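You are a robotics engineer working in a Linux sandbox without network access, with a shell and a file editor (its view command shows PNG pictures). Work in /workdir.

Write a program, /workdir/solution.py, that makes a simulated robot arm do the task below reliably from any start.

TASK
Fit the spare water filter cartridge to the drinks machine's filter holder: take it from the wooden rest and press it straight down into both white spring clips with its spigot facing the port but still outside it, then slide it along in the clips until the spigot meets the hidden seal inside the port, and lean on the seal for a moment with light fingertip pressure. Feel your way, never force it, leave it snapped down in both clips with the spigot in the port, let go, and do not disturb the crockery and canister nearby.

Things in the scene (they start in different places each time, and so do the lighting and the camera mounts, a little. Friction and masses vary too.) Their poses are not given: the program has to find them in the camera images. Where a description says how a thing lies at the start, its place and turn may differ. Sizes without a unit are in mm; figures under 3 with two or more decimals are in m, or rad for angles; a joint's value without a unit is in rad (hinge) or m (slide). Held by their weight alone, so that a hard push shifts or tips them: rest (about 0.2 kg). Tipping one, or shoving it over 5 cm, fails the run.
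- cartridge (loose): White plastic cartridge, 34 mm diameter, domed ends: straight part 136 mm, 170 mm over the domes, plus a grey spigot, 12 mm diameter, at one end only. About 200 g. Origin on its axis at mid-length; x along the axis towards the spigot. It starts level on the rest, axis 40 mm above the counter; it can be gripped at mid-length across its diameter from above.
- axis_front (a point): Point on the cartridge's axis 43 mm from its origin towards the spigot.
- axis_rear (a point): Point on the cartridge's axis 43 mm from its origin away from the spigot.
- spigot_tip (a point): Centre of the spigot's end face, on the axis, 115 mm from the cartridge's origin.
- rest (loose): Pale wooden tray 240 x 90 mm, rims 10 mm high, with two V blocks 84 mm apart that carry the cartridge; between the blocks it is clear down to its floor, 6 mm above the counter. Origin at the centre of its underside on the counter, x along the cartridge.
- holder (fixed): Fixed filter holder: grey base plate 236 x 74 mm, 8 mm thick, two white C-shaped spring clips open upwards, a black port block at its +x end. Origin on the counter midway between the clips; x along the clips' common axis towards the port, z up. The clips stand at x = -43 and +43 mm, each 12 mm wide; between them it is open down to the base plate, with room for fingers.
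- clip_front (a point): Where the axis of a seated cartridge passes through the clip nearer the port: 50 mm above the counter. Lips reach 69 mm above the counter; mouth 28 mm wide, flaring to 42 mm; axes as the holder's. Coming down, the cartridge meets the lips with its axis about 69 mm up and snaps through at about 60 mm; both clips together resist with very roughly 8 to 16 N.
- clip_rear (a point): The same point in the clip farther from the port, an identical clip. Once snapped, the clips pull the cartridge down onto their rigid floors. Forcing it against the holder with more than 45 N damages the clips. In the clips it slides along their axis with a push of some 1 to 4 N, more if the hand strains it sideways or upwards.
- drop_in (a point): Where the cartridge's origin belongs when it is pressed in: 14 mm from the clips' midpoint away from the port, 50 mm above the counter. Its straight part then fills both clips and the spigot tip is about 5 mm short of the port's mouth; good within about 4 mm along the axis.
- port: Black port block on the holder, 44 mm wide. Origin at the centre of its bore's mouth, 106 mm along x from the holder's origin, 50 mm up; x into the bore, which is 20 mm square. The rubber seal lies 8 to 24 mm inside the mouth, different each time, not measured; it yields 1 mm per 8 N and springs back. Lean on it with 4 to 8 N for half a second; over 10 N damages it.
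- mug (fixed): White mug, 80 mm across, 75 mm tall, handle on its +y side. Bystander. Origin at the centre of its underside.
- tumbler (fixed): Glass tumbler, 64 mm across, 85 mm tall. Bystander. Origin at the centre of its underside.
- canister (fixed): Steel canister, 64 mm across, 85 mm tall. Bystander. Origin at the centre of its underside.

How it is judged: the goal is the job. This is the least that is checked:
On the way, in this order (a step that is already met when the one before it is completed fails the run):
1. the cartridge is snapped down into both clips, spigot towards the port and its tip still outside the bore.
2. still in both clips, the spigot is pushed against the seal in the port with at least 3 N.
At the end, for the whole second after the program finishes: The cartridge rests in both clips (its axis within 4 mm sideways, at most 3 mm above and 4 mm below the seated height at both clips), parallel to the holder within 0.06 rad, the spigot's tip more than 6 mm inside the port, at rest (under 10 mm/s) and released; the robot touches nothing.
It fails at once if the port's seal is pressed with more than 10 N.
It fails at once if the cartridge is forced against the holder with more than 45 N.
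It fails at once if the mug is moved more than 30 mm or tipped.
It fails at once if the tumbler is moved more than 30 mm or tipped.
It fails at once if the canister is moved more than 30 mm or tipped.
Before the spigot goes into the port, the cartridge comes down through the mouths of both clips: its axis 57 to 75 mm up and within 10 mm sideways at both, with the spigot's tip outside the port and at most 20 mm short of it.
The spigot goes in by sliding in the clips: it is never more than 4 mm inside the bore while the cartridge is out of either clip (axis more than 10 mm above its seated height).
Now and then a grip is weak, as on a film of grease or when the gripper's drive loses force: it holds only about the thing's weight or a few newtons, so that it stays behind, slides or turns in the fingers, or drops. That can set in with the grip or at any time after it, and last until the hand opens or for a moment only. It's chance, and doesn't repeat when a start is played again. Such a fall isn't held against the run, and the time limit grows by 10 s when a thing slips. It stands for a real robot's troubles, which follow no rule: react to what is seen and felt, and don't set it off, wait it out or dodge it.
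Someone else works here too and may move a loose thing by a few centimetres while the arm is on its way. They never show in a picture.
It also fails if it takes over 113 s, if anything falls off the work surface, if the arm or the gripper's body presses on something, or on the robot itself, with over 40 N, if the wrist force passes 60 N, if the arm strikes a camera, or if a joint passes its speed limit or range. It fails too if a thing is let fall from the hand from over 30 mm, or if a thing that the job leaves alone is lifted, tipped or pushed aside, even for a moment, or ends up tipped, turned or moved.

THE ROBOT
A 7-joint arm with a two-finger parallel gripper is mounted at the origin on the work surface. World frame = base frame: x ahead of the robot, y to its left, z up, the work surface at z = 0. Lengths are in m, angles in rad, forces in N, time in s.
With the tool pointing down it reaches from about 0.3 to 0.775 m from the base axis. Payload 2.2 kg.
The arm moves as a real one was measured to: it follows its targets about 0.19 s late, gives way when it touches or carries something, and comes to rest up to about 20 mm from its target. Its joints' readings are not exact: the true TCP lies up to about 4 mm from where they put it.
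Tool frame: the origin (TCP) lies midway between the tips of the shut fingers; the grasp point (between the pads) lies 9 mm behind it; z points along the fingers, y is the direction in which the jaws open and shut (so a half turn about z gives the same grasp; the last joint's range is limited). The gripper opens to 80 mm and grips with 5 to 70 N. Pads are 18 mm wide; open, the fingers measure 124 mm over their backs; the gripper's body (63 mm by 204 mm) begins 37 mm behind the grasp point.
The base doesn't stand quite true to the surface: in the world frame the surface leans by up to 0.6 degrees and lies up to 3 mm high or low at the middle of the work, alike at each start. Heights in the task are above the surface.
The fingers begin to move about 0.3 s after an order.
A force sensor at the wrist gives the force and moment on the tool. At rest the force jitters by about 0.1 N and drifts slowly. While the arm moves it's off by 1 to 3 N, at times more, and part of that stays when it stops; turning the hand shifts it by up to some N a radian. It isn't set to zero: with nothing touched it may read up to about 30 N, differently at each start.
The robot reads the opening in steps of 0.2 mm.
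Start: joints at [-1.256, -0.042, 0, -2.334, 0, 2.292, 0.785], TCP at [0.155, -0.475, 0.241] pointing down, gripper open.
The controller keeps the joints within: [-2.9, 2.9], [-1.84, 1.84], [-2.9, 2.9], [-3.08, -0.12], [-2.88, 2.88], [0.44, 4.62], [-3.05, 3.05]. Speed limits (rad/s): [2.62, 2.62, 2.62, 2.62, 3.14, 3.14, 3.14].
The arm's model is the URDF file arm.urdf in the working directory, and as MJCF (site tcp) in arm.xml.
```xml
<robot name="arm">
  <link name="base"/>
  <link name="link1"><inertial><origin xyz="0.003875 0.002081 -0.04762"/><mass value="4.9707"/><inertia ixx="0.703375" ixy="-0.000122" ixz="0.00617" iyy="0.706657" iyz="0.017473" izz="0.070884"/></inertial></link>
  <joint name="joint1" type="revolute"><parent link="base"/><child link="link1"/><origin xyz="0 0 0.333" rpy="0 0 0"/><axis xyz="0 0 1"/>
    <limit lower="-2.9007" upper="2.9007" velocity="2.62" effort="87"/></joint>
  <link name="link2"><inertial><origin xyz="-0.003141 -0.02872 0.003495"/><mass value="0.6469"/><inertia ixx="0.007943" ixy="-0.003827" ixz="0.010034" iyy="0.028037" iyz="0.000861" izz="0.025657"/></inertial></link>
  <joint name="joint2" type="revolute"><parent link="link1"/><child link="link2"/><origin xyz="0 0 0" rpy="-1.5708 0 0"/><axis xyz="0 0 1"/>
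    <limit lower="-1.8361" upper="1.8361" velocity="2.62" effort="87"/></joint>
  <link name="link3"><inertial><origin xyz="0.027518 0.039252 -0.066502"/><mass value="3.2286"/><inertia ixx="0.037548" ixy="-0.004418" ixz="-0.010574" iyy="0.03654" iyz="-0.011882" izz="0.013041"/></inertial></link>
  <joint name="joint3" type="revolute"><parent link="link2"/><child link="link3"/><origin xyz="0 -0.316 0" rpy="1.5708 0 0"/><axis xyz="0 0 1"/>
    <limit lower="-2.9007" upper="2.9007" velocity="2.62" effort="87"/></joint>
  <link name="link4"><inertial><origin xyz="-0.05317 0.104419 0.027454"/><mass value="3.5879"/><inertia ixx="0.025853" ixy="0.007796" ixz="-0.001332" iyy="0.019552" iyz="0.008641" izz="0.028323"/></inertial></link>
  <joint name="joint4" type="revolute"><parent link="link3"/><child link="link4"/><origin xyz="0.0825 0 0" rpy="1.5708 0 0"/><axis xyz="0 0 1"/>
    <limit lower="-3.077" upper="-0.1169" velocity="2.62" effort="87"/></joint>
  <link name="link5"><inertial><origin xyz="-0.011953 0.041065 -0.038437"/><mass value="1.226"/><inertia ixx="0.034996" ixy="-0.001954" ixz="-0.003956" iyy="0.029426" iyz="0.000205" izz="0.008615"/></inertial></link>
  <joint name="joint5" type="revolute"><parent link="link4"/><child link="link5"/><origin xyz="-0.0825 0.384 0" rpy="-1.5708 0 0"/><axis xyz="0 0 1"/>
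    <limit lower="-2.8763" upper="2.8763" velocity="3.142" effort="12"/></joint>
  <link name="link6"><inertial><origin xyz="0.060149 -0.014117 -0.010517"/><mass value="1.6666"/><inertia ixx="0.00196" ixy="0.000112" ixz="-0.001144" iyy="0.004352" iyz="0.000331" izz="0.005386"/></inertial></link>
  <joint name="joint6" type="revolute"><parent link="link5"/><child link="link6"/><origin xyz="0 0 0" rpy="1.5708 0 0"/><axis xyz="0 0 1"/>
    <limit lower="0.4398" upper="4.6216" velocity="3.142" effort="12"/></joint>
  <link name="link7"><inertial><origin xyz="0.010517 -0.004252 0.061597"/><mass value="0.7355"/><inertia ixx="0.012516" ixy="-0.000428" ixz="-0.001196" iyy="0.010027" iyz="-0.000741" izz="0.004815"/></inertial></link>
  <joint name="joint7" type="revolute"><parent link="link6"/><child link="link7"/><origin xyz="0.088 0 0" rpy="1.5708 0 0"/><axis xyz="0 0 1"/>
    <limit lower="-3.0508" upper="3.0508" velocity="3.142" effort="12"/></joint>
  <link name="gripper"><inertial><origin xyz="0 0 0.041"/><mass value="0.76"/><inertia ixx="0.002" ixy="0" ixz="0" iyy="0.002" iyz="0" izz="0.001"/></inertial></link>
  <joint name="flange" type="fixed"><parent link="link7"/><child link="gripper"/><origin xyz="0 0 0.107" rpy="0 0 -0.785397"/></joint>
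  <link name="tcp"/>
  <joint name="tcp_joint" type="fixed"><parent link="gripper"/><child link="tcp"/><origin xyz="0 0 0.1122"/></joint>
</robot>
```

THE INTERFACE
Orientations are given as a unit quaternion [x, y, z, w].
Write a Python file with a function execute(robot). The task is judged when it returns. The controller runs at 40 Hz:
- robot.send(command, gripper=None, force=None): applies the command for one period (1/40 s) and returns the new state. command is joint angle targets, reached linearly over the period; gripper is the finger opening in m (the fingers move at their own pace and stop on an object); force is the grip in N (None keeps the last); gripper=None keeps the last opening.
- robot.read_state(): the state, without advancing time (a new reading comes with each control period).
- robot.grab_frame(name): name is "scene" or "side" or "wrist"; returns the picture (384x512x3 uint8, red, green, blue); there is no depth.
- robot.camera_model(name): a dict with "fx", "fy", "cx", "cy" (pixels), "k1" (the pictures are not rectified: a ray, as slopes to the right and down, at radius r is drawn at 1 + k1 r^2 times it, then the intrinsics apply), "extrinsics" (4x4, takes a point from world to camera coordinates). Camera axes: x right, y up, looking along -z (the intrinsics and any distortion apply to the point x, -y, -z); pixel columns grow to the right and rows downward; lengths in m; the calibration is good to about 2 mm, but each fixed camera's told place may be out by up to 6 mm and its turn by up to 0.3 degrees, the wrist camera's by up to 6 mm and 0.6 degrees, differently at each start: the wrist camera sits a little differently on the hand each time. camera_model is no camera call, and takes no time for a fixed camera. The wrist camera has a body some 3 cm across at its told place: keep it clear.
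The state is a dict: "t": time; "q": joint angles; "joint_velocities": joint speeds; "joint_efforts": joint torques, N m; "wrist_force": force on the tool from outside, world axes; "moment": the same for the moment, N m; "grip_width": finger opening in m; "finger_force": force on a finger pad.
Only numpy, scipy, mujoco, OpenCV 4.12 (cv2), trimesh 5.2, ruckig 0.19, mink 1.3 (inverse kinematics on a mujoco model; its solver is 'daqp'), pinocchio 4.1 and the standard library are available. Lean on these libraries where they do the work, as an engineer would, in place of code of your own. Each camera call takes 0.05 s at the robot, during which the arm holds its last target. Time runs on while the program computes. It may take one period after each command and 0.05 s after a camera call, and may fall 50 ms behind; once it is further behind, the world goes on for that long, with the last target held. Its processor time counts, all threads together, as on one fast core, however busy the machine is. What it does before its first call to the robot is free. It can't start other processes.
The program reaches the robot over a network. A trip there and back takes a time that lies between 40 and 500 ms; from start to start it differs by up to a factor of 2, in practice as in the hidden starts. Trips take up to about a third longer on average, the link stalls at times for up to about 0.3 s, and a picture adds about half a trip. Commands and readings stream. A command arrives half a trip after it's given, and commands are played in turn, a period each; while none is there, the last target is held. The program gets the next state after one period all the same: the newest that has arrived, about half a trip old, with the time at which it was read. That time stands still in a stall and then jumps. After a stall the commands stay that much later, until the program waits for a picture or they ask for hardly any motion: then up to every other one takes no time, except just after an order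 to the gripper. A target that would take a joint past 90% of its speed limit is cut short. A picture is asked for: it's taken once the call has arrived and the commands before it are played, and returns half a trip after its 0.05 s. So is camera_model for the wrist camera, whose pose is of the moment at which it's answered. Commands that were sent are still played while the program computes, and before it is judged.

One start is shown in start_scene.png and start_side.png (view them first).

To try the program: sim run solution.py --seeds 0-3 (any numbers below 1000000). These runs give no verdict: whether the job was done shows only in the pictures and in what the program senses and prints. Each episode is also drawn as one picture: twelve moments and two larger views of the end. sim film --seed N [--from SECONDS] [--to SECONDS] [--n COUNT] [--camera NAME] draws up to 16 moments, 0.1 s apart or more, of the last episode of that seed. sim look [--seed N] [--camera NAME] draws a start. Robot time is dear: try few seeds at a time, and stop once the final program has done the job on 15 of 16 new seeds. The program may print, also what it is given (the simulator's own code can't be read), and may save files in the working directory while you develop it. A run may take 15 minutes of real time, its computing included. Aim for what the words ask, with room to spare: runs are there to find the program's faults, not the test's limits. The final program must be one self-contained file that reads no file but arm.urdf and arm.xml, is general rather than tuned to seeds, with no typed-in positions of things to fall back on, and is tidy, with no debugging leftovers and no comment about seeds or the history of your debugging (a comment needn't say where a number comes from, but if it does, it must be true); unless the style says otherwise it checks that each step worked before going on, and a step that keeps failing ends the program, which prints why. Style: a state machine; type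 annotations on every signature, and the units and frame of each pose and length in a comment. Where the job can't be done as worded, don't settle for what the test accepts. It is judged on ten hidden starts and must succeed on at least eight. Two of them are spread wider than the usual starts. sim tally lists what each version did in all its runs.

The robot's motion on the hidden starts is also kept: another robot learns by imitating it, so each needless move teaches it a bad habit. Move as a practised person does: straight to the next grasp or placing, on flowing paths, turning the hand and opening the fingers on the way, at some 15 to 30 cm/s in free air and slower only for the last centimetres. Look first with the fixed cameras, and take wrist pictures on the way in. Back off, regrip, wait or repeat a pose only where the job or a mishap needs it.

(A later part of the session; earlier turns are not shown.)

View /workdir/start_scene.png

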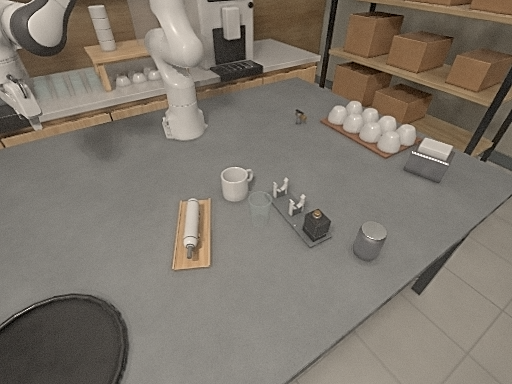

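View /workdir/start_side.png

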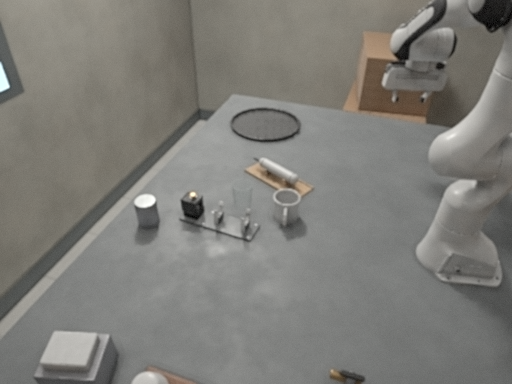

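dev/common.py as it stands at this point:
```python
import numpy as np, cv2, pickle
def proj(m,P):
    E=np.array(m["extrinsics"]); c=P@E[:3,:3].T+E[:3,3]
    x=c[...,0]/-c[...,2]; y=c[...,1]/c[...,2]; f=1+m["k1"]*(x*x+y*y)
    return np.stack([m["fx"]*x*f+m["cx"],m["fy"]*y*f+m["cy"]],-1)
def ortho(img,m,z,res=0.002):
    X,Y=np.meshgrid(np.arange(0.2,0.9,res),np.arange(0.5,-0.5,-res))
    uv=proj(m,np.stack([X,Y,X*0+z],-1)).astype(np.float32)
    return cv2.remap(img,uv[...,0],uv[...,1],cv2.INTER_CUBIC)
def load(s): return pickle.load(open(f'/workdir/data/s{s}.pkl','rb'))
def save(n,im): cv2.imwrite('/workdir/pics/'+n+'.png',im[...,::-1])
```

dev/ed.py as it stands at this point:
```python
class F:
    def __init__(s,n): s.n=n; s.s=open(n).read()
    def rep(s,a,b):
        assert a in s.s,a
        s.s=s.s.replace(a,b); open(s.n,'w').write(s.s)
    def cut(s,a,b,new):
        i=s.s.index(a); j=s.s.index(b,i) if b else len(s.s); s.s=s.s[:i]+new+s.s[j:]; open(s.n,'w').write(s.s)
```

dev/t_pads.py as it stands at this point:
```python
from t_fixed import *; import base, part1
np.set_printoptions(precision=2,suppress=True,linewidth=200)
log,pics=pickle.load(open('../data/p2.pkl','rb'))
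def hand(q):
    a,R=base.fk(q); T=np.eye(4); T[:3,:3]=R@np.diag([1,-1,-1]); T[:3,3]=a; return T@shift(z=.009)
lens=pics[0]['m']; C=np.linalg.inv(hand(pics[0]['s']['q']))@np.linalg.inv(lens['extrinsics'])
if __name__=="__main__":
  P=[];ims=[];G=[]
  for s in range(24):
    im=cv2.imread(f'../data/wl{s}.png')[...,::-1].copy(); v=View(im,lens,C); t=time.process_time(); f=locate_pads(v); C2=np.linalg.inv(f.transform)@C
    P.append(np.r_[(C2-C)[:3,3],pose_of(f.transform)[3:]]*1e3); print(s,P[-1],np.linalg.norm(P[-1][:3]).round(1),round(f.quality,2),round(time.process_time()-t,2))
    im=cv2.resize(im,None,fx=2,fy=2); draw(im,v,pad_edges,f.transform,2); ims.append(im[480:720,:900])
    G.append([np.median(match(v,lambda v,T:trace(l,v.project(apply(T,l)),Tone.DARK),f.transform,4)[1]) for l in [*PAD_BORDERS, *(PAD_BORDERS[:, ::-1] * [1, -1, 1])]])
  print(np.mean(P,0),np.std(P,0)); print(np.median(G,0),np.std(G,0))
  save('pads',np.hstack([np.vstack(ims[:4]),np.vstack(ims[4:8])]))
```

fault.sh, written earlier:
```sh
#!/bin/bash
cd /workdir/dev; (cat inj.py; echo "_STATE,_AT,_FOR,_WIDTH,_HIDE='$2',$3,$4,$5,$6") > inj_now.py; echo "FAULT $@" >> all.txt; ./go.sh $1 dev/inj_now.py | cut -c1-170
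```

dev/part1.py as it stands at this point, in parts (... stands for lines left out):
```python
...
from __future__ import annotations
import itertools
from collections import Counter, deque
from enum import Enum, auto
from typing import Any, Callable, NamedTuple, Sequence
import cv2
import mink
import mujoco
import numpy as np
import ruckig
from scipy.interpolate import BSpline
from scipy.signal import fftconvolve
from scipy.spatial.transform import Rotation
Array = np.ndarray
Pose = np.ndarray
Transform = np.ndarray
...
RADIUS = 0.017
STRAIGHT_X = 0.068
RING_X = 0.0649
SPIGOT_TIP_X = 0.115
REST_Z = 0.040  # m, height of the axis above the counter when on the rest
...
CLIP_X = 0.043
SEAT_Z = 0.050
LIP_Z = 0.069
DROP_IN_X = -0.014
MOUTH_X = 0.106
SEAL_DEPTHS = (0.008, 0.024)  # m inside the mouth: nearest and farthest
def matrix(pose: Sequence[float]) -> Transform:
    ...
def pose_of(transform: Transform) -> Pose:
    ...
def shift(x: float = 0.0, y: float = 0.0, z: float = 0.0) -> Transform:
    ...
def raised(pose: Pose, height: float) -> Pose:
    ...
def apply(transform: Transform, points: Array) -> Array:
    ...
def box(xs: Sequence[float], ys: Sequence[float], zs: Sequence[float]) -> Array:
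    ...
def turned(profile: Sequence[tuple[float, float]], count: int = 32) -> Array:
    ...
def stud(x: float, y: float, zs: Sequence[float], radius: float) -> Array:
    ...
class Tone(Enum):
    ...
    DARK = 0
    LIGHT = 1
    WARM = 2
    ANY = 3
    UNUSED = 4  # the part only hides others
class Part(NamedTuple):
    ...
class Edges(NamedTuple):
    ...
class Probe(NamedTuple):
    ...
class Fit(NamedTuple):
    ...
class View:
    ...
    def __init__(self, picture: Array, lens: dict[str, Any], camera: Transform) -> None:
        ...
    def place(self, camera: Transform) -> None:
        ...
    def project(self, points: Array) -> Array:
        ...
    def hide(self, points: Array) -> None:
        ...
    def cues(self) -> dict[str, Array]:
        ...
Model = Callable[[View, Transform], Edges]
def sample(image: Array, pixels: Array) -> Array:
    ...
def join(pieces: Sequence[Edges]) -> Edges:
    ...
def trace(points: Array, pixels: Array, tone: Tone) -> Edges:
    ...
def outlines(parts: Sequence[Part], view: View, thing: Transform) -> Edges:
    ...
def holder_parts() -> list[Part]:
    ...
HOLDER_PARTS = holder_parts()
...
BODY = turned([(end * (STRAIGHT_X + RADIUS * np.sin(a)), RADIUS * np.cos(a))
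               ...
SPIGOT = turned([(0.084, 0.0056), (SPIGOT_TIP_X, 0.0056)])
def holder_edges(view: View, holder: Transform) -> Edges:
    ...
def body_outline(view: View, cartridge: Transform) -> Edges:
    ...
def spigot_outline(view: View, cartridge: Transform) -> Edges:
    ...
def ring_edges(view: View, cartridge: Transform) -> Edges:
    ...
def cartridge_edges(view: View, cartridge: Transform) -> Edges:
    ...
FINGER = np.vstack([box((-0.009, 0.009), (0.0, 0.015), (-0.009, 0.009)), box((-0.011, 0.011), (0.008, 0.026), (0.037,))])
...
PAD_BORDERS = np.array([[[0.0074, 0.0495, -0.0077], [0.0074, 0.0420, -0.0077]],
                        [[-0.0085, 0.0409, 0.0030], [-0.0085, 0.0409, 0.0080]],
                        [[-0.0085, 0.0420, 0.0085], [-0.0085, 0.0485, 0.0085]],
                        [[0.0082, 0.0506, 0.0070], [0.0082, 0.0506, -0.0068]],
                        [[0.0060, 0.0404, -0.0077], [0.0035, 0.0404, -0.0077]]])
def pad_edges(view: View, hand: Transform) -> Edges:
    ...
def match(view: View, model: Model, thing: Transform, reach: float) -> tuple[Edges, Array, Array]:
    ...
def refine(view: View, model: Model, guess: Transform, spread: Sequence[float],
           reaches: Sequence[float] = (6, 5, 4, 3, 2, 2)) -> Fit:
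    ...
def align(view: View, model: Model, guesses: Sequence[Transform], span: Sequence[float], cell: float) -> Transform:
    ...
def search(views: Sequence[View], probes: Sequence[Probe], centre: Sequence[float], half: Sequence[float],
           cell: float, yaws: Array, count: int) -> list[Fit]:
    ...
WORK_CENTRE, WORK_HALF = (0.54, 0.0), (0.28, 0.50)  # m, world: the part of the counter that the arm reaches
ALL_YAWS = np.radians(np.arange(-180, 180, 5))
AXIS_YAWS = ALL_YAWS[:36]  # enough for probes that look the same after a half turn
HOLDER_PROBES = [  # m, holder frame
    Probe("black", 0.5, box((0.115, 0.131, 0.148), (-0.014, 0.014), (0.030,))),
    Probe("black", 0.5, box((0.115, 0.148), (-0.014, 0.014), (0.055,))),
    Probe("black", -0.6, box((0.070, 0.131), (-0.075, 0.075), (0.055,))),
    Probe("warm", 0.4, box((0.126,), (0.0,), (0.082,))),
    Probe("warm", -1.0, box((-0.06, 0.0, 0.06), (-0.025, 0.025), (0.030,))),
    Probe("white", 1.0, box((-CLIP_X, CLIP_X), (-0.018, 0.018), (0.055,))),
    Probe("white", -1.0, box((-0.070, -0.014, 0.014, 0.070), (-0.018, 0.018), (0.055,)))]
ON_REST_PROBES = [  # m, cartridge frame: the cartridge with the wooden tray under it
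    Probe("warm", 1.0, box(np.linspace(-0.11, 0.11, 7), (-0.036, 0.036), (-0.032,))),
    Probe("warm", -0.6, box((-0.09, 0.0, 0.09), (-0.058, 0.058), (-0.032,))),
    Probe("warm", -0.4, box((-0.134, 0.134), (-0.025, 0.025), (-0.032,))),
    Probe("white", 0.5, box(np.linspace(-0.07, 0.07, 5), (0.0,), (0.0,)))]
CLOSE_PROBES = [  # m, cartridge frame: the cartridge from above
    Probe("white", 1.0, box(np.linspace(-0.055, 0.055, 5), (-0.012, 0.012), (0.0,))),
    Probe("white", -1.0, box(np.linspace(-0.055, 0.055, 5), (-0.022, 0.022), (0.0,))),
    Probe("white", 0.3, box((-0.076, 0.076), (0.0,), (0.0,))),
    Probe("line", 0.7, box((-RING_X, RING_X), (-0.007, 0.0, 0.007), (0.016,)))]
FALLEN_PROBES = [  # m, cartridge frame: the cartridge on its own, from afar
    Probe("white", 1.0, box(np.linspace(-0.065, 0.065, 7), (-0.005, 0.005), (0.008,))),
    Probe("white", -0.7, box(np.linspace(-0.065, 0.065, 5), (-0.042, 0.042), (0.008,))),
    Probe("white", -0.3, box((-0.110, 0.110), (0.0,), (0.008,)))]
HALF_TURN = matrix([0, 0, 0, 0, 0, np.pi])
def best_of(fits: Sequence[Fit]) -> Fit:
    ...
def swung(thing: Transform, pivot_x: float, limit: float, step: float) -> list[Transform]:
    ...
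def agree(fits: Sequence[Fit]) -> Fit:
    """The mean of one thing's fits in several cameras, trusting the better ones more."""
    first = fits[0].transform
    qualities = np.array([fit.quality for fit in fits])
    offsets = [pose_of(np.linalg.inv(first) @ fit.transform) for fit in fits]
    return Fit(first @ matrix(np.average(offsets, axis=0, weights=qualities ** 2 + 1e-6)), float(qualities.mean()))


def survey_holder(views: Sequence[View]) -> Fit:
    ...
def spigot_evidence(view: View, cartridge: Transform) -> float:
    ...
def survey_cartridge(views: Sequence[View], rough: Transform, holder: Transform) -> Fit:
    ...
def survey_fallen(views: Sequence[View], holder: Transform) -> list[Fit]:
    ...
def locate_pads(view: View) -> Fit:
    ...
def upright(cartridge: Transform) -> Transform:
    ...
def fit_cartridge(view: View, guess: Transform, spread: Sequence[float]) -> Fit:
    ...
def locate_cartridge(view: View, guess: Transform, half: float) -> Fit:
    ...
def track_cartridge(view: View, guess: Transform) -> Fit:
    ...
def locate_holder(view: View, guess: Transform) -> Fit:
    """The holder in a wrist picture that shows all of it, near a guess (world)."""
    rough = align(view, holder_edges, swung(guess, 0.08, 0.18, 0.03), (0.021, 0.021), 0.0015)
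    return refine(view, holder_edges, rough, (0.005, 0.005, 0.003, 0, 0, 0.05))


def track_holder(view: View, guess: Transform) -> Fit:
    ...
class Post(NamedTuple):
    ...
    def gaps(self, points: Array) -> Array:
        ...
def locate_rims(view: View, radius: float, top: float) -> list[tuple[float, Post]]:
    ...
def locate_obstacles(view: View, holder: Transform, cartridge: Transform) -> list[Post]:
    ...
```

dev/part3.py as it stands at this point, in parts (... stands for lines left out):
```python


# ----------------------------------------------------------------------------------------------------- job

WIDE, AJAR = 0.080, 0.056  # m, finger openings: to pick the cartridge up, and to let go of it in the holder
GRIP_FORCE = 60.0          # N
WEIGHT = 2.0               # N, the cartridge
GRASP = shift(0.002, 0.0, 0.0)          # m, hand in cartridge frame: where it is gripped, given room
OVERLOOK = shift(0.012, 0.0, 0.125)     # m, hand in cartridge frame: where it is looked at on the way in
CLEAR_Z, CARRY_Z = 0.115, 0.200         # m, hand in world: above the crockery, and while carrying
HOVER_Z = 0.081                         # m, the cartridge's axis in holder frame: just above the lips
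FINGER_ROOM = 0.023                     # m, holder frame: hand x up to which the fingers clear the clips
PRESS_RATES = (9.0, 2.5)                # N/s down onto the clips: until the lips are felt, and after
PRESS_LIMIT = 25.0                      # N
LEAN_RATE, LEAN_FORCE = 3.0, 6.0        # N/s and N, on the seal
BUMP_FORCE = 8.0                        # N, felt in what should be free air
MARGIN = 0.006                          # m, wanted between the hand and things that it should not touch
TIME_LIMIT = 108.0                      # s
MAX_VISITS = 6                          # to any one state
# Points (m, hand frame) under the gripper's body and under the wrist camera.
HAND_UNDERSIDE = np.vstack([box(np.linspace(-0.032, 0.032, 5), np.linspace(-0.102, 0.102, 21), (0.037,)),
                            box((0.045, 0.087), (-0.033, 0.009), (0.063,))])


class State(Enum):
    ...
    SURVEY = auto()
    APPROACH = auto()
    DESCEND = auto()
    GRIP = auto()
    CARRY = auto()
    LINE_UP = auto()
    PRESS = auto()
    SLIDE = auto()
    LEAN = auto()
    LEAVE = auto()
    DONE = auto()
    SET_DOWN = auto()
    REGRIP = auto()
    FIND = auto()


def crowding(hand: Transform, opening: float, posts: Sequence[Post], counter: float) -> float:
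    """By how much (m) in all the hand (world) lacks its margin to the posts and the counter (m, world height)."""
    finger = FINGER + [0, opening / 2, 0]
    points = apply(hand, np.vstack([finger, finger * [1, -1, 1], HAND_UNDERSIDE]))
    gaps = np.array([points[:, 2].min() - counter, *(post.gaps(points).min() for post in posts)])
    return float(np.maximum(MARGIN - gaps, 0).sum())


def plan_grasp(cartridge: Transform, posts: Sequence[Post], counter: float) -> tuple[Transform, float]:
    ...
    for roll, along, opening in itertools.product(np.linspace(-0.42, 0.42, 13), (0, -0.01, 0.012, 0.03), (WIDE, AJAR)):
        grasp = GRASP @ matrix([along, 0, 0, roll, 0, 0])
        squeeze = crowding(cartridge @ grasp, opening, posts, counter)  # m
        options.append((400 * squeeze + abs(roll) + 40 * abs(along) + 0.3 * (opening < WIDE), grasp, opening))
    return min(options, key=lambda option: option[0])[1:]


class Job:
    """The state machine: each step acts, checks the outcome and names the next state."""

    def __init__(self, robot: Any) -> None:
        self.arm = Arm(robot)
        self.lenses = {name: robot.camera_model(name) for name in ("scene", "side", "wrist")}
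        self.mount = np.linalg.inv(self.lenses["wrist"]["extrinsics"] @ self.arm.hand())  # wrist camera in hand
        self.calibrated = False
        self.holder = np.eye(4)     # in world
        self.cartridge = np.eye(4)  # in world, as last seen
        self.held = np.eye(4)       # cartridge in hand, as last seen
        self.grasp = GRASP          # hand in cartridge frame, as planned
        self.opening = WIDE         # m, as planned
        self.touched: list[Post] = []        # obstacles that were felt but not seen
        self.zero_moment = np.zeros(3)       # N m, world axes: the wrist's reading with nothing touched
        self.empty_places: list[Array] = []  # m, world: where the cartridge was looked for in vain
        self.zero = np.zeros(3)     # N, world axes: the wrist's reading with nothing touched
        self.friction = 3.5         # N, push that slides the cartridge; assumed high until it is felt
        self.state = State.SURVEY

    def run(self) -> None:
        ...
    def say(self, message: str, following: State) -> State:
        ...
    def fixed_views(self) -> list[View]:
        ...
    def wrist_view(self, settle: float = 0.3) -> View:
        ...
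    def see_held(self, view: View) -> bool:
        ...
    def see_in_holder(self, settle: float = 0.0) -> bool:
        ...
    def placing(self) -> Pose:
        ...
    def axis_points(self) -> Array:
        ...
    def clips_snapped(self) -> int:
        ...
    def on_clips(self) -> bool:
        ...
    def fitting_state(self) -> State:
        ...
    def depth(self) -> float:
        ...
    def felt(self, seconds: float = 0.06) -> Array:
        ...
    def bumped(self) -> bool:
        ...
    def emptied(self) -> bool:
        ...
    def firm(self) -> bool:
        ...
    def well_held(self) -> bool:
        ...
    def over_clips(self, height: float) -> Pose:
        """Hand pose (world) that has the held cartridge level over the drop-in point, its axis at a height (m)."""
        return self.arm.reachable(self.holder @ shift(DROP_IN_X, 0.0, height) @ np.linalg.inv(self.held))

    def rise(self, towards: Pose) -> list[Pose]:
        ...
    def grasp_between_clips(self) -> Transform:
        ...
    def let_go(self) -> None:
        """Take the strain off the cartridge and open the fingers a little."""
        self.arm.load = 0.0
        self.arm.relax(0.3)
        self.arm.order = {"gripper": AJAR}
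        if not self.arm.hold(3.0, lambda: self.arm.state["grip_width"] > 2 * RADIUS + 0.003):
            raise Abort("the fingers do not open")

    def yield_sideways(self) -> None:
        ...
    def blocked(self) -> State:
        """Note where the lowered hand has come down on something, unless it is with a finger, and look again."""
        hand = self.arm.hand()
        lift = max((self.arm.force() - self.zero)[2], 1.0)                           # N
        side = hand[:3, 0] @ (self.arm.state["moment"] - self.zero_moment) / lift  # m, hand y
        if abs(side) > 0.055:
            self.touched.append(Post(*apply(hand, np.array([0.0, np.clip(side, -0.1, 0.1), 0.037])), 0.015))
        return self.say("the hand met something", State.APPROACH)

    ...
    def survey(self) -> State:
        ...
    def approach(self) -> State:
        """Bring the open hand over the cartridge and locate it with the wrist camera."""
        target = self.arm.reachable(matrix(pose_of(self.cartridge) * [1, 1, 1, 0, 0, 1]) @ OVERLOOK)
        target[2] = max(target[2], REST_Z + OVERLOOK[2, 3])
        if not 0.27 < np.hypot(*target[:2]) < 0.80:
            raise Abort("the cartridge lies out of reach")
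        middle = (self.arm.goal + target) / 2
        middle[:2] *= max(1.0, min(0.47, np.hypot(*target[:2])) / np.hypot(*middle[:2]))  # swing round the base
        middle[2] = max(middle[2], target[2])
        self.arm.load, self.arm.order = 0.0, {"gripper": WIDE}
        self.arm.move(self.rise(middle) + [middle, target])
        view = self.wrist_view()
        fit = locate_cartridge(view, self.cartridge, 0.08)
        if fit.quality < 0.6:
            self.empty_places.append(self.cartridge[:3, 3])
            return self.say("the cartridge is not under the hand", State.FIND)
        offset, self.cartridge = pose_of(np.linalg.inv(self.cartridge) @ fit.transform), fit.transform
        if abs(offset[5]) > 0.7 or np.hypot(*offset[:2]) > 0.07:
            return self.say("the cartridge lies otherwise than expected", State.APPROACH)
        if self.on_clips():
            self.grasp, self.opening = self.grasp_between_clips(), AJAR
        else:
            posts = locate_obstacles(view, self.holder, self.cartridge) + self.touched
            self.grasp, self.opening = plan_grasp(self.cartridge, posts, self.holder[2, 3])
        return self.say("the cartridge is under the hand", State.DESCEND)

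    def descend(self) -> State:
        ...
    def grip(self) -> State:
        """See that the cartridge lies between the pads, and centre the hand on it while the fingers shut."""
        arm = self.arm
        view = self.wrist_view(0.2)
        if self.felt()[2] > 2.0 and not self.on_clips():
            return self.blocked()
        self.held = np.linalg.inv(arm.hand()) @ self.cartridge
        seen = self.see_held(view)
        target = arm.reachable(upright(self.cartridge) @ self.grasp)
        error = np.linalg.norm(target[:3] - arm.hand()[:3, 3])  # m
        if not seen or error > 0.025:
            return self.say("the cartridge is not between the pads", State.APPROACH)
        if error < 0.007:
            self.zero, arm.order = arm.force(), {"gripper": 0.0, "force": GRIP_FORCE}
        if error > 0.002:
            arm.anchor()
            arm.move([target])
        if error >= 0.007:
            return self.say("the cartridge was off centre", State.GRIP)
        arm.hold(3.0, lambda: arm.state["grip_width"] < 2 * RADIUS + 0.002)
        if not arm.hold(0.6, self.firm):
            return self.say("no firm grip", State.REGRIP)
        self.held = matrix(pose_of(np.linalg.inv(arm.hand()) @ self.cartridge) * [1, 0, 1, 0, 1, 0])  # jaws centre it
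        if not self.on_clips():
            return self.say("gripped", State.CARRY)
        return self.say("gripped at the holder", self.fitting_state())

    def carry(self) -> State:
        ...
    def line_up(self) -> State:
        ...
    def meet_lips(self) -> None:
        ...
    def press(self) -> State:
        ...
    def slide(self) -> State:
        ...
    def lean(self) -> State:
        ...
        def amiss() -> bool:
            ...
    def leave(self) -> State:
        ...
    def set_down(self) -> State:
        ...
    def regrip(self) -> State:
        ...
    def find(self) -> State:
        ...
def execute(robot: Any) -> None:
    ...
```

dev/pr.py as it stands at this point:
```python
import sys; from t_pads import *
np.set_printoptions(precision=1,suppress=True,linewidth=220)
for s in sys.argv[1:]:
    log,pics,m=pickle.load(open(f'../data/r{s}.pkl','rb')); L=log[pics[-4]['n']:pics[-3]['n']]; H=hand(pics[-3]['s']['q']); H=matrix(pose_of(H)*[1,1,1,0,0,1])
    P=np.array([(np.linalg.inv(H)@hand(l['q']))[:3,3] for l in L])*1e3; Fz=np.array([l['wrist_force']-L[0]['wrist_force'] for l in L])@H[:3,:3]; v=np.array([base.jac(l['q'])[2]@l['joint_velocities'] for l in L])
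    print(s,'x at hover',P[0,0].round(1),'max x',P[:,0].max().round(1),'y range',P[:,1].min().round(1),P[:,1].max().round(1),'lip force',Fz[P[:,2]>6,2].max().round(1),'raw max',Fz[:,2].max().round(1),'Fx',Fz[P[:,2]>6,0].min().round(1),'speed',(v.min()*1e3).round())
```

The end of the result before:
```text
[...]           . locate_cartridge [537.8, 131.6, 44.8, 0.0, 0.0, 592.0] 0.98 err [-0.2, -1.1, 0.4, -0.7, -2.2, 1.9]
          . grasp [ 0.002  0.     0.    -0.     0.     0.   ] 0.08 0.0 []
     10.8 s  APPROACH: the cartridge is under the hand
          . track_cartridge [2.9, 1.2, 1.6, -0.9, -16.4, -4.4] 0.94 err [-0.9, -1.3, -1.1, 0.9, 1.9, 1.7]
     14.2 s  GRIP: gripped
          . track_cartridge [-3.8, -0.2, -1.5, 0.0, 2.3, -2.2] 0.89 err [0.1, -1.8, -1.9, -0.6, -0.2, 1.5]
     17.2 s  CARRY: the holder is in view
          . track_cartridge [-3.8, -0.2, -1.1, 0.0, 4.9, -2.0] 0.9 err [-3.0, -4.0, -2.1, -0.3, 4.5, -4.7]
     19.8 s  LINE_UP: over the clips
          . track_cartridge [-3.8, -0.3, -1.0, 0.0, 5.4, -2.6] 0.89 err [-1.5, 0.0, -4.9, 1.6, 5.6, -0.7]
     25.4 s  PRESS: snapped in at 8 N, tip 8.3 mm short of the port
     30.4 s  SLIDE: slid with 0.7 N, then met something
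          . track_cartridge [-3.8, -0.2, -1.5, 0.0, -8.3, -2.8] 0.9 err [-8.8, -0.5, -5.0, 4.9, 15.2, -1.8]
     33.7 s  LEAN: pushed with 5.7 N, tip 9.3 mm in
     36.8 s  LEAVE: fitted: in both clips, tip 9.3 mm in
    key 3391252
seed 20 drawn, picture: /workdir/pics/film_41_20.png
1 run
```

```bash
cd /workdir/dev; cp ../data/r19.pkl ../data/r1019.pkl; python - <<'E'
from common import *
log,pics,m=pickle.load(open('../data/r19.pkl','rb'))
print([(p['name'],p['s']['t']) for p in pics])
save('w1',np.vstack([np.hstack([p['im'] for p in pics[5:9]]),np.hstack([p['im'] for p in pics[9:13]])]))
for i in (10,12,14): print((pics[i]['s']['wrist_force']-pics[i-1]['s']['wrist_force']).round(2),(pics[i]['s']['moment']-pics[i-1]['s']['moment']).round(2))
E
grep -A16 "^seed 19: " all.txt | grep 'holder \['
```

View /workdir/pics/w1.png

```text
[('scene', 0.975), ('side', 1.6583), ('wrist', 7.2167), ('wrist', 9.5083), ('wrist', 14.7917), ('wrist', 17.4417), ('scene', 19.6417), ('side', 20.35), ('wrist', 21.075), ('wrist', 23.325), ('wrist', 25.85), ('wrist', 28.4333), ('wrist', 30.825), ('wrist', 33.2083), ('wrist', 35.7), ('wrist', 38.025), ('wrist', 40.3917), ('wrist', 42.7417), ('wrist', 45.0917)]
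[-3.24  1.62  4.63] [ 0.66  0.58 -0.07]
[-0.58  0.29  2.35] [ 0.02  0.13 -0.09]
[-0.55  0.32  2.27] [ 0.04  0.13 -0.07]
          . survey_holder [475.2, -243.9, 0.0, 0.0, 0.0, -413.8] 0.52
          . locate_holder [474.7, -268.5, 1.9, 0.0, 0.0, -315.8] 0.66
```

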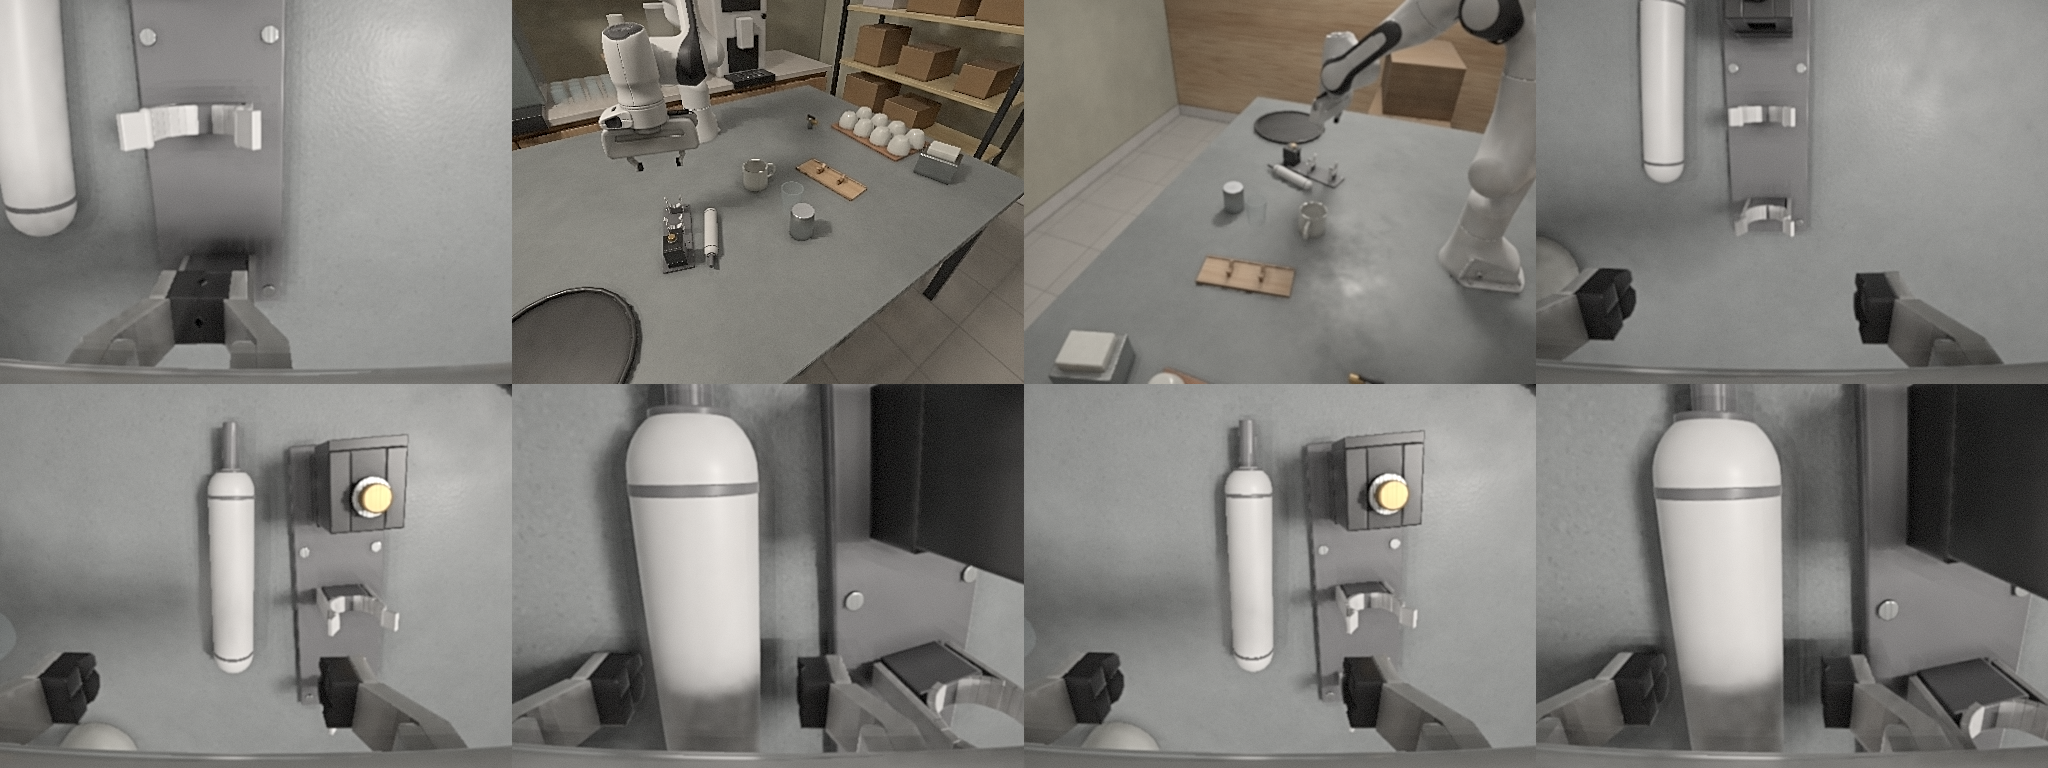

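```bash
cd /workdir/dev; export OMP_NUM_THREADS=1 OPENBLAS_NUM_THREADS=1; python - <<'E'
from ed import F
f=F('part1.py')
f.rep("swung(guess, 0.08, 0.18, 0.03), (0.021, 0.021), 0.0015","swung(guess, 0.10, 0.27, 0.03), (0.020, 0.028), 0.0016")
f.rep("qualities ** 2","qualities ** 4")
f=F('part3.py')
f.rep("WIDE, AJAR = 0.080, 0.056  # m, finger openings: to pick the cartridge up, and to let go of it in the holder\nGRIP_FORCE = 60.0          # N\nWEIGHT = 2.0               # N, the cartridge\n",
"WIDE, AJAR, NARROW = 0.080, 0.056, 0.048  # m, finger openings: usual, at the holder, and where room is short\nGRIP_FORCE = 60.0                       # N\nWEIGHT = 2.0                            # N, the cartridge\n")
f.rep("FINGER_ROOM =","SNAP_DRIFT = 0.001                      # m that the hand falls back from the port as the cartridge snaps in\nFINGER_ROOM =")
f.rep("shift(DROP_IN_X, 0.0, height)","shift(DROP_IN_X + SNAP_DRIFT, 0.0, height)")
f.cut("def crowding(","class Job:",'''def crowding(hand: Transform, opening: float, posts: Sequence[Post], floor: float) -> float:
    """How badly the hand (world) lacks its margin to the posts and the floor (m, world height); a touch counts 1."""
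    finger = FINGER + [0, opening / 2, 0]
    points = apply(hand, np.vstack([finger, finger * [1, -1, 1], HAND_UNDERSIDE]))
    gaps = np.array([2 * (points[:, 2].min() - floor), *(post.gaps(points).min() for post in posts)])
    return float((np.maximum(1 - gaps / MARGIN, 0) ** 2).sum())


def plan_grasp(cartridge: Transform, posts: Sequence[Post], floor: float,
               failed: Sequence[Transform]) -> tuple[Transform, float]:
    """The plainest untried grasp (hand in cartridge frame) and opening (m) that has room above the floor (m, world).

    Where something stands close, the hand leans about the cartridge's axis, grips higher or grips off the middle.
    """
    choices = itertools.product(np.linspace(-0.42, 0.42, 15), (0.0, -0.01, 0.012, 0.03, -0.055), (0.0, 0.004),
                                (WIDE, NARROW))
    ranked = sorted((abs(roll) + 30 * abs(along) + 60 * high + 10 * (WIDE - opening), roll, along, high, opening)
                    for roll, along, high, opening in choices)
    least, best = np.inf, (GRASP, WIDE)
    for oddness, roll, along, high, opening in ranked:
        if oddness >= least:
            break
        grasp = GRASP @ matrix([along, 0, 0, roll, 0, 0]) @ shift(z=high)
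        repeats = sum(abs(old[0, 3] - grasp[0, 3]) < 0.005 and abs(pose_of(old)[3] - roll) < 0.05 for old in failed)
        cost = oddness + 4 * crowding(cartridge @ grasp, opening, posts, floor) + 10 * repeats
        if cost < least:
            least, best = cost, (grasp, opening)
    return best


''')
f.rep("        self.touched: list","        self.failed: list[Transform] = []    # hand in cartridge frame: grasps that were blocked\n        self.touched: list")
f.rep("            self.grasp, self.opening = plan_grasp(self.cartridge, posts, self.holder[2, 3])","            floor = min(self.cartridge[2, 3] - RADIUS, self.holder[2, 3] + 0.010)  # m, world: counter or tray\n            self.grasp, self.opening = plan_grasp(self.cartridge, posts, floor, self.failed)")
f.rep("        if abs(side) > 0.055:","        self.failed.append(self.grasp)\n        if abs(side) > 0.055:")
f.cut("        if self.felt()[2] > 2.0 and","        arm.hold(3.0",'''        touching = self.felt()[2] > 2.0 and not self.on_clips()
        self.held = np.linalg.inv(arm.hand()) @ self.cartridge
        seen = self.see_held(view)
        target = arm.reachable(upright(self.cartridge) @ self.grasp)
        error = np.linalg.norm(target[:3] - arm.hand()[:3, 3])  # m
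        if touching and not (seen and error < 0.007 and self.held[2, 3] > -0.006):
            return self.blocked()
        if not seen or error > 0.025:
            return self.say("the cartridge is not between the pads", State.APPROACH)
        if error < 0.007:
            self.zero, arm.order = arm.force(), {"gripper": 0.0, "force": GRIP_FORCE}
        if error > 0.002 and not touching:
            arm.anchor()
            arm.move([target])
        if error >= 0.007:
            return self.say("the cartridge was off centre", State.GRIP)
''')
f.rep("MAX_VISITS = 6 ","MAX_VISITS = 8 ")
E
python - <<'E'
from t_pads import *; import glob,re
np.set_printoptions(precision=3)
_a=agree
def ag(f): print('   ',[(pose_of(x.transform)[[0,1,5]],round(x.quality,2)) for x in f]); return _a(f)
part1.agree=ag
for s in (19,):
    log,pics,m=pickle.load(open(f'../data/r{s}.pkl','rb'))
    print(pose_of(survey_holder([View(p['im'],m[p['name']],np.linalg.inv(m[p['name']]['extrinsics'])) for p in pics[:2]]).transform))
E
./fault.sh 19 LINE_UP 0.1 0.4 0.045 0| grep -v 'holder \['; ./fault.sh 21 CARRY 1.2 0.4 0.045 0| grep -v 'holder \['; ./fault.sh 22 CARRY 0.45 0.4 0.045 0| grep -v 'holder \['
```

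```text
    [(array([ 0.47 , -0.261, -0.353]), 0.6), (array([ 0.486, -0.21 , -0.535]), 0.43)]
    [(array([ 0.649, -0.177, -1.973]), 0.29), (array([ 0.612, -0.188, -1.584]), 0.24)]
    [(array([ 0.639, -0.174, -1.899]), 0.31), (array([ 0.606, -0.185, -1.512]), 0.22)]
    [(array([ 0.64 , -0.177, -1.914]), 0.29), (array([ 0.605, -0.153, -1.685]), 0.19)]
    [(array([ 0.494, -0.213, -0.708]), 0.3), (array([ 0.492, -0.193, -0.701]), 0.32)]
    [(array([ 0.676, -0.389,  2.307]), 0.34), (array([ 0.683, -0.386,  2.229]), 0.35)]
    [(array([ 0.507, -0.192, -0.902]), 0.31), (array([ 0.59 , -0.149, -1.389]), 0.21)]
    [(array([ 0.609, -0.436,  1.555]), 0.3), (array([ 0.576, -0.412,  1.375]), 0.43)]
[ 0.473 -0.251  0.     0.     0.    -0.39 ]
seed 19: ran (60.82 s, 4.14 s of it while the program computed)
  peaks (forces smoothed over 0.04 s; joint_speed as a share of its limit): {'wrist_N': 3.84, 'joint_speed': 0.35}
  printed:
          . survey_cartridge [548.5, 255.3, 40.0, 0.0, 0.0, 146.5] 0.94
      1.7 s  SURVEY: found the holder and the cartridge
          . locate_pads [-2.5, 5.4, 0.1, -1.0, -0.0, -3.4] 0.78
          . locate_cartridge [555.4, 249.2, 46.0, 0.0, 0.0, 147.2] 0.98 err [-0.3, 1.0, 0.1, 1.1, -2.7, -1.5]
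          . grasp [0.002 0.    0.    0.    0.    0.   ] 0.08 0.0 []
      7.1 s  APPROACH: the cartridge is under the hand
          . track_cartridge [-0.3, 1.8, 1.9, 0.2, -19.3, 0.6] 0.96 err [-1.2, 0.0, -1.1, -0.1, 2.1, -2.0]
     10.7 s  GRIP: gripped
          . track_cartridge [-5.3, -0.4, -5.7, -0.0, -9.7, -4.6] 0.89 err [-1.4, -2.1, -0.7, -1.1, -1.5, -1.2]
     14.5 s  CARRY: the holder is in view
          . track_cartridge [-1.8, -0.8, -13.6, 3.9, 119.2, 21.2] 0.37 err [-1.5, -2.5, 1.9, 0.6, -1.5, -11.8]
     17.2 s  LINE_UP: the cartridge is not seen in the fingers
          . locate_cartridge [535.4, -225.6, 17.3, 0.0, 0.0, -367.5] 0.99 err [0.6, -3.5, 2.8, -1.8, -6.8, -4.1]
     20.6 s  FIND: found the cartridge
          . locate_cartridge [535.7, -225.9, 19.6, 0.0, 0.0, -367.2] 0.97 err [0.4, -0.0, -0.2, -0.9, -1.4, 2.7]
          . grasp [-0.053  0.001  0.004 -0.3    0.     0.   ] 0.048 0.7919 []
     22.8 s  APPROACH: the cartridge is under the hand
          . track_cartridge [58.5, 0.9, -0.6, 297.6, -14.2, 6.9] 0.5 err [-1.6, 0.7, -0.9, 2.3, 5.6, -5.1]
     25.3 s  GRIP: the cartridge is not between the pads
          . locate_cartridge [535.6, -225.5, 19.3, 0.0, 0.0, -367.4] 0.97 err [-0.7, -2.7, 0.0, -6.1, -3.2, -1.4]
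          . grasp [-0.053  0.001  0.004 -0.3    0.     0.   ] 0.048 0.7565 []
     28.0 s  APPROACH: the cartridge is under the hand
          . track_cartridge [59.9, 0.6, 0.1, 297.7, -20.0, 7.4] 0.5 err [-1.6, 0.7, -0.8, 2.3, 5.5, -5.1]
     30.8 s  GRIP: the cartridge is not between the pads
          . locate_cartridge [535.6, -225.7, 19.6, 0.0, 0.0, -368.1] 0.96 err [-0.6, -2.3, 0.0, -6.1, -3.2, -1.1]
          . grasp [-0.053  0.001  0.004 -0.3    0.     0.   ] 0.048 0.7588 []
     33.7 s  APPROACH: the cartridge is under the hand
          . track_cartridge [57.9, 1.0, -1.6, 298.3, -14.4, 8.0] 0.5 err [-1.7, 0.7, -0.3, 1.6, 5.6, -5.0]
     36.4 s  GRIP: the cartridge is not between the pads
          . locate_cartridge [535.4, -225.6, 19.4, 0.0, 0.0, -365.7] 0.96 err [-0.7, -2.6, 0.0, -6.2, -3.2, -1.3]
          . grasp [-0.053  0.001  0.004 -0.3    0.     0.   ] 0.048 0.7973 []
     39.3 s  APPROACH: the cartridge is under the hand
          . track_cartridge [59.1, 0.8, -1.1, 297.8, -14.5, 5.2] 0.5 err [-2.0, 0.8, -1.1, 2.2, 6.3, -5.1]
     42.0 s  GRIP: the cartridge is not between the pads
          . locate_cartridge [535.5, -225.6, 19.5, 0.0, 0.0, -366.3] 0.97 err [-0.7, -2.6, 0.0, -6.2, -3.2, -1.4]
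          . grasp [-0.053  0.001  0.004 -0.3    0.     0.   ] 0.048 0.7881 []
     44.8 s  APPROACH: the cartridge is under the hand
          . track_cartridge [55.5, 0.8, -0.7, 297.7, -12.7, 6.4] 0.5 err [-1.4, 0.6, -0.8, 2.2, 5.2, -5.0]
     47.6 s  GRIP: the cartridge is not between the pads
          . locate_cartridge [535.9, -225.7, 19.6, 0.0, 0.0, -366.8] 0.96 err [-0.7, -2.9, -0.2, -6.2, -3.1, -1.6]
          . grasp [-0.053  0.001  0.004 -0.3    0.     0.   ] 0.048 0.7675 []
     50.4 s  APPROACH: the cartridge is under the hand
          . track_cartridge [55.6, 1.5, -3.6, 298.0, -12.9, 6.8] 0.5 err [-2.1, 0.9, -0.9, 1.9, 6.5, -5.2]
     53.0 s  GRIP: the cartridge is not between the pads
          . locate_cartridge [535.9, -225.6, 19.4, 0.0, 0.0, -367.3] 0.97 err [-0.7, -2.9, -0.1, -6.3, -3.1, -1.5]
          . grasp [-0.053  0.001  0.004 -0.3    0.     0.   ] 0.048 0.757 []
     55.8 s  APPROACH: the cartridge is under the hand
          . track_cartridge [60.1, 0.8, -0.6, 297.9, -19.8, 7.5] 0.5 err [-1.7, 0.6, -0.9, 2.1, 5.7, -5.1]
     58.4 s  GRIP: the cartridge is not between the pads
    Stopped: APPROACH has been tried 8 times
    key 2938511
seed 19 drawn, picture: /workdir/pics/film_42_19.png
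1 run
seed 21: ran (55.32 s, 1.55 s of it while the program computed)
  peaks (forces smoothed over 0.04 s; joint_speed as a share of its limit): {'wrist_N': 11.18, 'joint_speed': 0.37}
  printed:
          . survey_cartridge [506.9, -114.8, 40.0, 0.0, 0.0, -417.6] 0.87
      1.6 s  SURVEY: found the holder and the cartridge
          . locate_pads [0.6, 2.1, 0.6, -1.1, -0.1, -4.0] 0.92
          . locate_cartridge [516.1, -122.9, 43.4, 0.0, 0.0, -407.6] 0.97 err [0.2, 0.7, 0.2, 0.4, -1.5, -2.5]
          . grasp [0.002 0.    0.    0.18  0.    0.   ] 0.08 0.0 [[0.571, -0.033, 0.085, 0.032]]
      5.5 s  APPROACH: the cartridge is under the hand
          . track_cartridge [1.2, 4.8, 1.3, -175.4, -6.8, 0.1] 0.96 err [-1.8, -1.3, -1.2, -4.6, 3.4, 1.7]
      9.1 s  GRIP: gripped
     12.2 s  CARRY: the cartridge slipped out of the fingers
          . locate_cartridge [577.6, 145.6, 24.8, 0.0, 0.0, -299.1] 0.92 err [-0.9, 2.4, 0.2, 5.5, 3.2, 1.2]
     14.2 s  FIND: found the cartridge
          . locate_cartridge [577.3, 146.9, 22.8, 0.0, 0.0, -301.8] 0.98 err [0.3, 0.6, -0.5, 7.1, 1.8, -0.1]
          . grasp [-0.053 -0.001  0.004  0.24   0.     0.   ] 0.048 0.0018 [[0.465, 0.026, 0.085, 0.032]]
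     16.2 s  APPROACH: the cartridge is under the hand
          . track_cartridge [49.0, -5.9, -8.6, -244.0, 6.2, -8.8] 0.5 err [0.8, 6.7, 4.8, 4.0, -3.0, 12.5]
     18.7 s  GRIP: the hand met something
          . locate_cartridge [577.2, 146.7, 22.8, 0.0, 0.0, -301.3] 0.97 err [-0.6, 2.7, 0.1, 8.3, 2.2, 0.8]
          . grasp [ 0.032 -0.001  0.004  0.3    0.     0.   ] 0.048 3.2826 [[0.464, 0.027, 0.085, 0.032], [0.513, 0.061, 0.085, 0.032], [0.544, 0.225, 0.084, 0.015]]
     21.5 s  APPROACH: the cartridge is under the hand
          . track_cartridge [-31.1, 5.0, -3.6, -294.6, 1.8, -3.9] 0.94 err [-1.7, -1.6, -0.7, -5.4, 2.7, 3.0]
     25.1 s  GRIP: gripped
          . track_cartridge [-32.4, 0.5, -4.8, -0.1, -10.8, -17.0] 0.97 err [1.7, 1.3, 0.4, 9.5, -4.6, 0.4]
     27.9 s  CARRY: the holder is in view
          . track_cartridge [-32.3, 0.9, -4.5, 0.0, -9.0, -25.2] 0.96 err [-1.2, 0.1, -1.1, -3.8, 0.4, 10.8]
     30.8 s  LINE_UP: the grip is no good for pressing
     31.8 s  SET_DOWN: the cartridge rests on the lips
          . track_cartridge [-0.4, -0.2, -0.8, -6.5, -13.6, -0.1] 0.94 err [-0.6, 1.3, -1.1, 3.2, 1.6, 1.1]
     35.8 s  GRIP: gripped at the holder
          . track_cartridge [0.1, -0.1, -2.0, -0.0, -16.1, 1.2] 0.94 err [0.9, 1.2, -0.0, -1.4, -5.3, 3.3]
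     37.4 s  LINE_UP: over the clips
          . track_cartridge [0.1, -0.1, -1.8, -0.0, -27.5, 0.6] 0.92 err [-0.3, 0.2, -3.5, -0.9, 1.7, 0.2]
     42.6 s  PRESS: snapped in at 8 N, tip 4.7 mm short of the port
     47.4 s  SLIDE: slid with 0.8 N, then met something
          . track_cartridge [0.1, -0.2, -2.0, -0.0, -30.7, 1.4] 0.93 err [-8.2, 3.1, -3.3, -7.1, 10.3, 0.2]
     50.5 s  LEAN: pushed with 5.8 N, tip 11.9 mm in
     53.7 s  LEAVE: fitted: in both clips, tip 11.0 mm in
    key 3400420
seed 21 drawn, picture: /workdir/pics/film_43_21.png
1 run
seed 22: ran (44.0 s, 1.39 s of it while the program computed)
  peaks (forces smoothed over 0.04 s; joint_speed as a share of its limit): {'wrist_N': 7.46, 'joint_speed': 0.24}
  printed:
          . survey_cartridge [546.7, 86.6, 40.0, 0.0, 0.0, 413.9] 0.82
      1.4 s  SURVEY: found the holder and the cartridge
          . locate_pads [-3.6, 1.4, -2.5, 0.3, -0.0, 1.3] 1.0
          . locate_cartridge [554.6, 83.7, 43.9, 0.0, 0.0, 420.8] 0.97 err [0.1, 0.9, 0.1, -0.8, -3.5, -1.9]
          . grasp [ 0.002  0.     0.    -0.12   0.     0.   ] 0.08 0.0114 [[0.574, -0.033, 0.085, 0.032]]
      6.1 s  APPROACH: the cartridge is under the hand
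          . track_cartridge [1.4, -0.6, 1.6, 113.5, -17.4, -0.6] 0.96 err [-1.7, 1.1, -1.2, 6.6, 2.2, -2.3]
      9.5 s  GRIP: gripped
     11.3 s  CARRY: the cartridge slipped out of the fingers
          . locate_cartridge [406.8, -35.3, 54.9, 0.0, 104.7, 332.8] 0.64 err [-0.4, -5.1, 0.5, -6.0, -1.1, -3.0]
          . survey_cartridge [608.8, -573.4, 17.0, 0.0, 0.0, -1321.4] 0.51
          . survey_cartridge [596.0, -553.0, 17.0, 0.0, 0.0, -1239.6] 0.42
          . survey_cartridge [594.0, -519.3, 17.0, 0.0, 0.0, -1151.9] 0.42
          . survey_cartridge [559.5, 91.3, 45.0, 0.0, 0.0, 387.8] 0.81
          . survey_cartridge [560.8, 91.9, 45.0, 0.0, 0.0, 386.1] 0.84
          . survey_cartridge [571.1, 96.4, 45.0, 0.0, 0.0, 391.5] 0.76
          . survey_cartridge [703.4, 611.3, 95.0, 0.0, 0.0, -385.0] 0.48
          . survey_cartridge [702.0, 584.3, 95.0, 0.0, 0.0, 1042.1] 0.39
          . survey_cartridge [615.2, -522.2, 95.0, 0.0, 0.0, -1233.6] 0.36
     13.5 s  FIND: found the cartridge
          . locate_cartridge [563.0, 87.5, 44.3, 0.0, 0.0, 406.4] 0.97 err [0.2, -0.2, 0.1, -5.5, -2.5, 2.9]
          . grasp [ 0.002  0.     0.    -0.12   0.     0.   ] 0.08 0.0 [[0.572, -0.034, 0.085, 0.032], [0.707, 0.001, 0.085, 0.032]]
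     16.7 s  APPROACH: the cartridge is under the hand
          . track_cartridge [0.3, -0.0, 2.5, 114.2, -13.3, 4.0] 0.97 err [-1.6, 0.8, -1.2, 5.8, 2.3, -2.3]
     20.1 s  GRIP: gripped
          . track_cartridge [-4.1, 0.2, -1.3, -0.0, -16.3, -2.7] 0.9 err [-0.4, -3.5, -1.9, -4.6, 1.4, -1.2]
     23.3 s  CARRY: the holder is in view
          . track_cartridge [-4.1, 0.1, -0.9, -0.2, -14.4, -2.7] 0.95 err [-2.4, -1.1, -2.1, 4.3, 1.8, -10.2]
     25.8 s  LINE_UP: over the clips
          . track_cartridge [-4.1, -0.0, -0.7, -0.2, -25.8, -0.4] 0.91 err [-0.8, -0.2, -4.6, 1.3, 2.8, -0.8]
     31.1 s  PRESS: snapped in at 8 N, tip 4.9 mm short of the port
     36.1 s  SLIDE: slid with 0.8 N, then met something
          . track_cartridge [-4.0, -0.1, -1.3, -0.2, -35.7, 0.6] 0.91 err [-8.9, -1.5, -4.5, 6.3, 12.1, -0.4]
     39.3 s  LEAN: pushed with 5.8 N, tip 13.6 mm in
     42.4 s  LEAVE: fitted: in both clips, tip 13.1 mm in
    key 2741685
seed 22 drawn, picture: /workdir/pics/film_44_22.png
1 run
```

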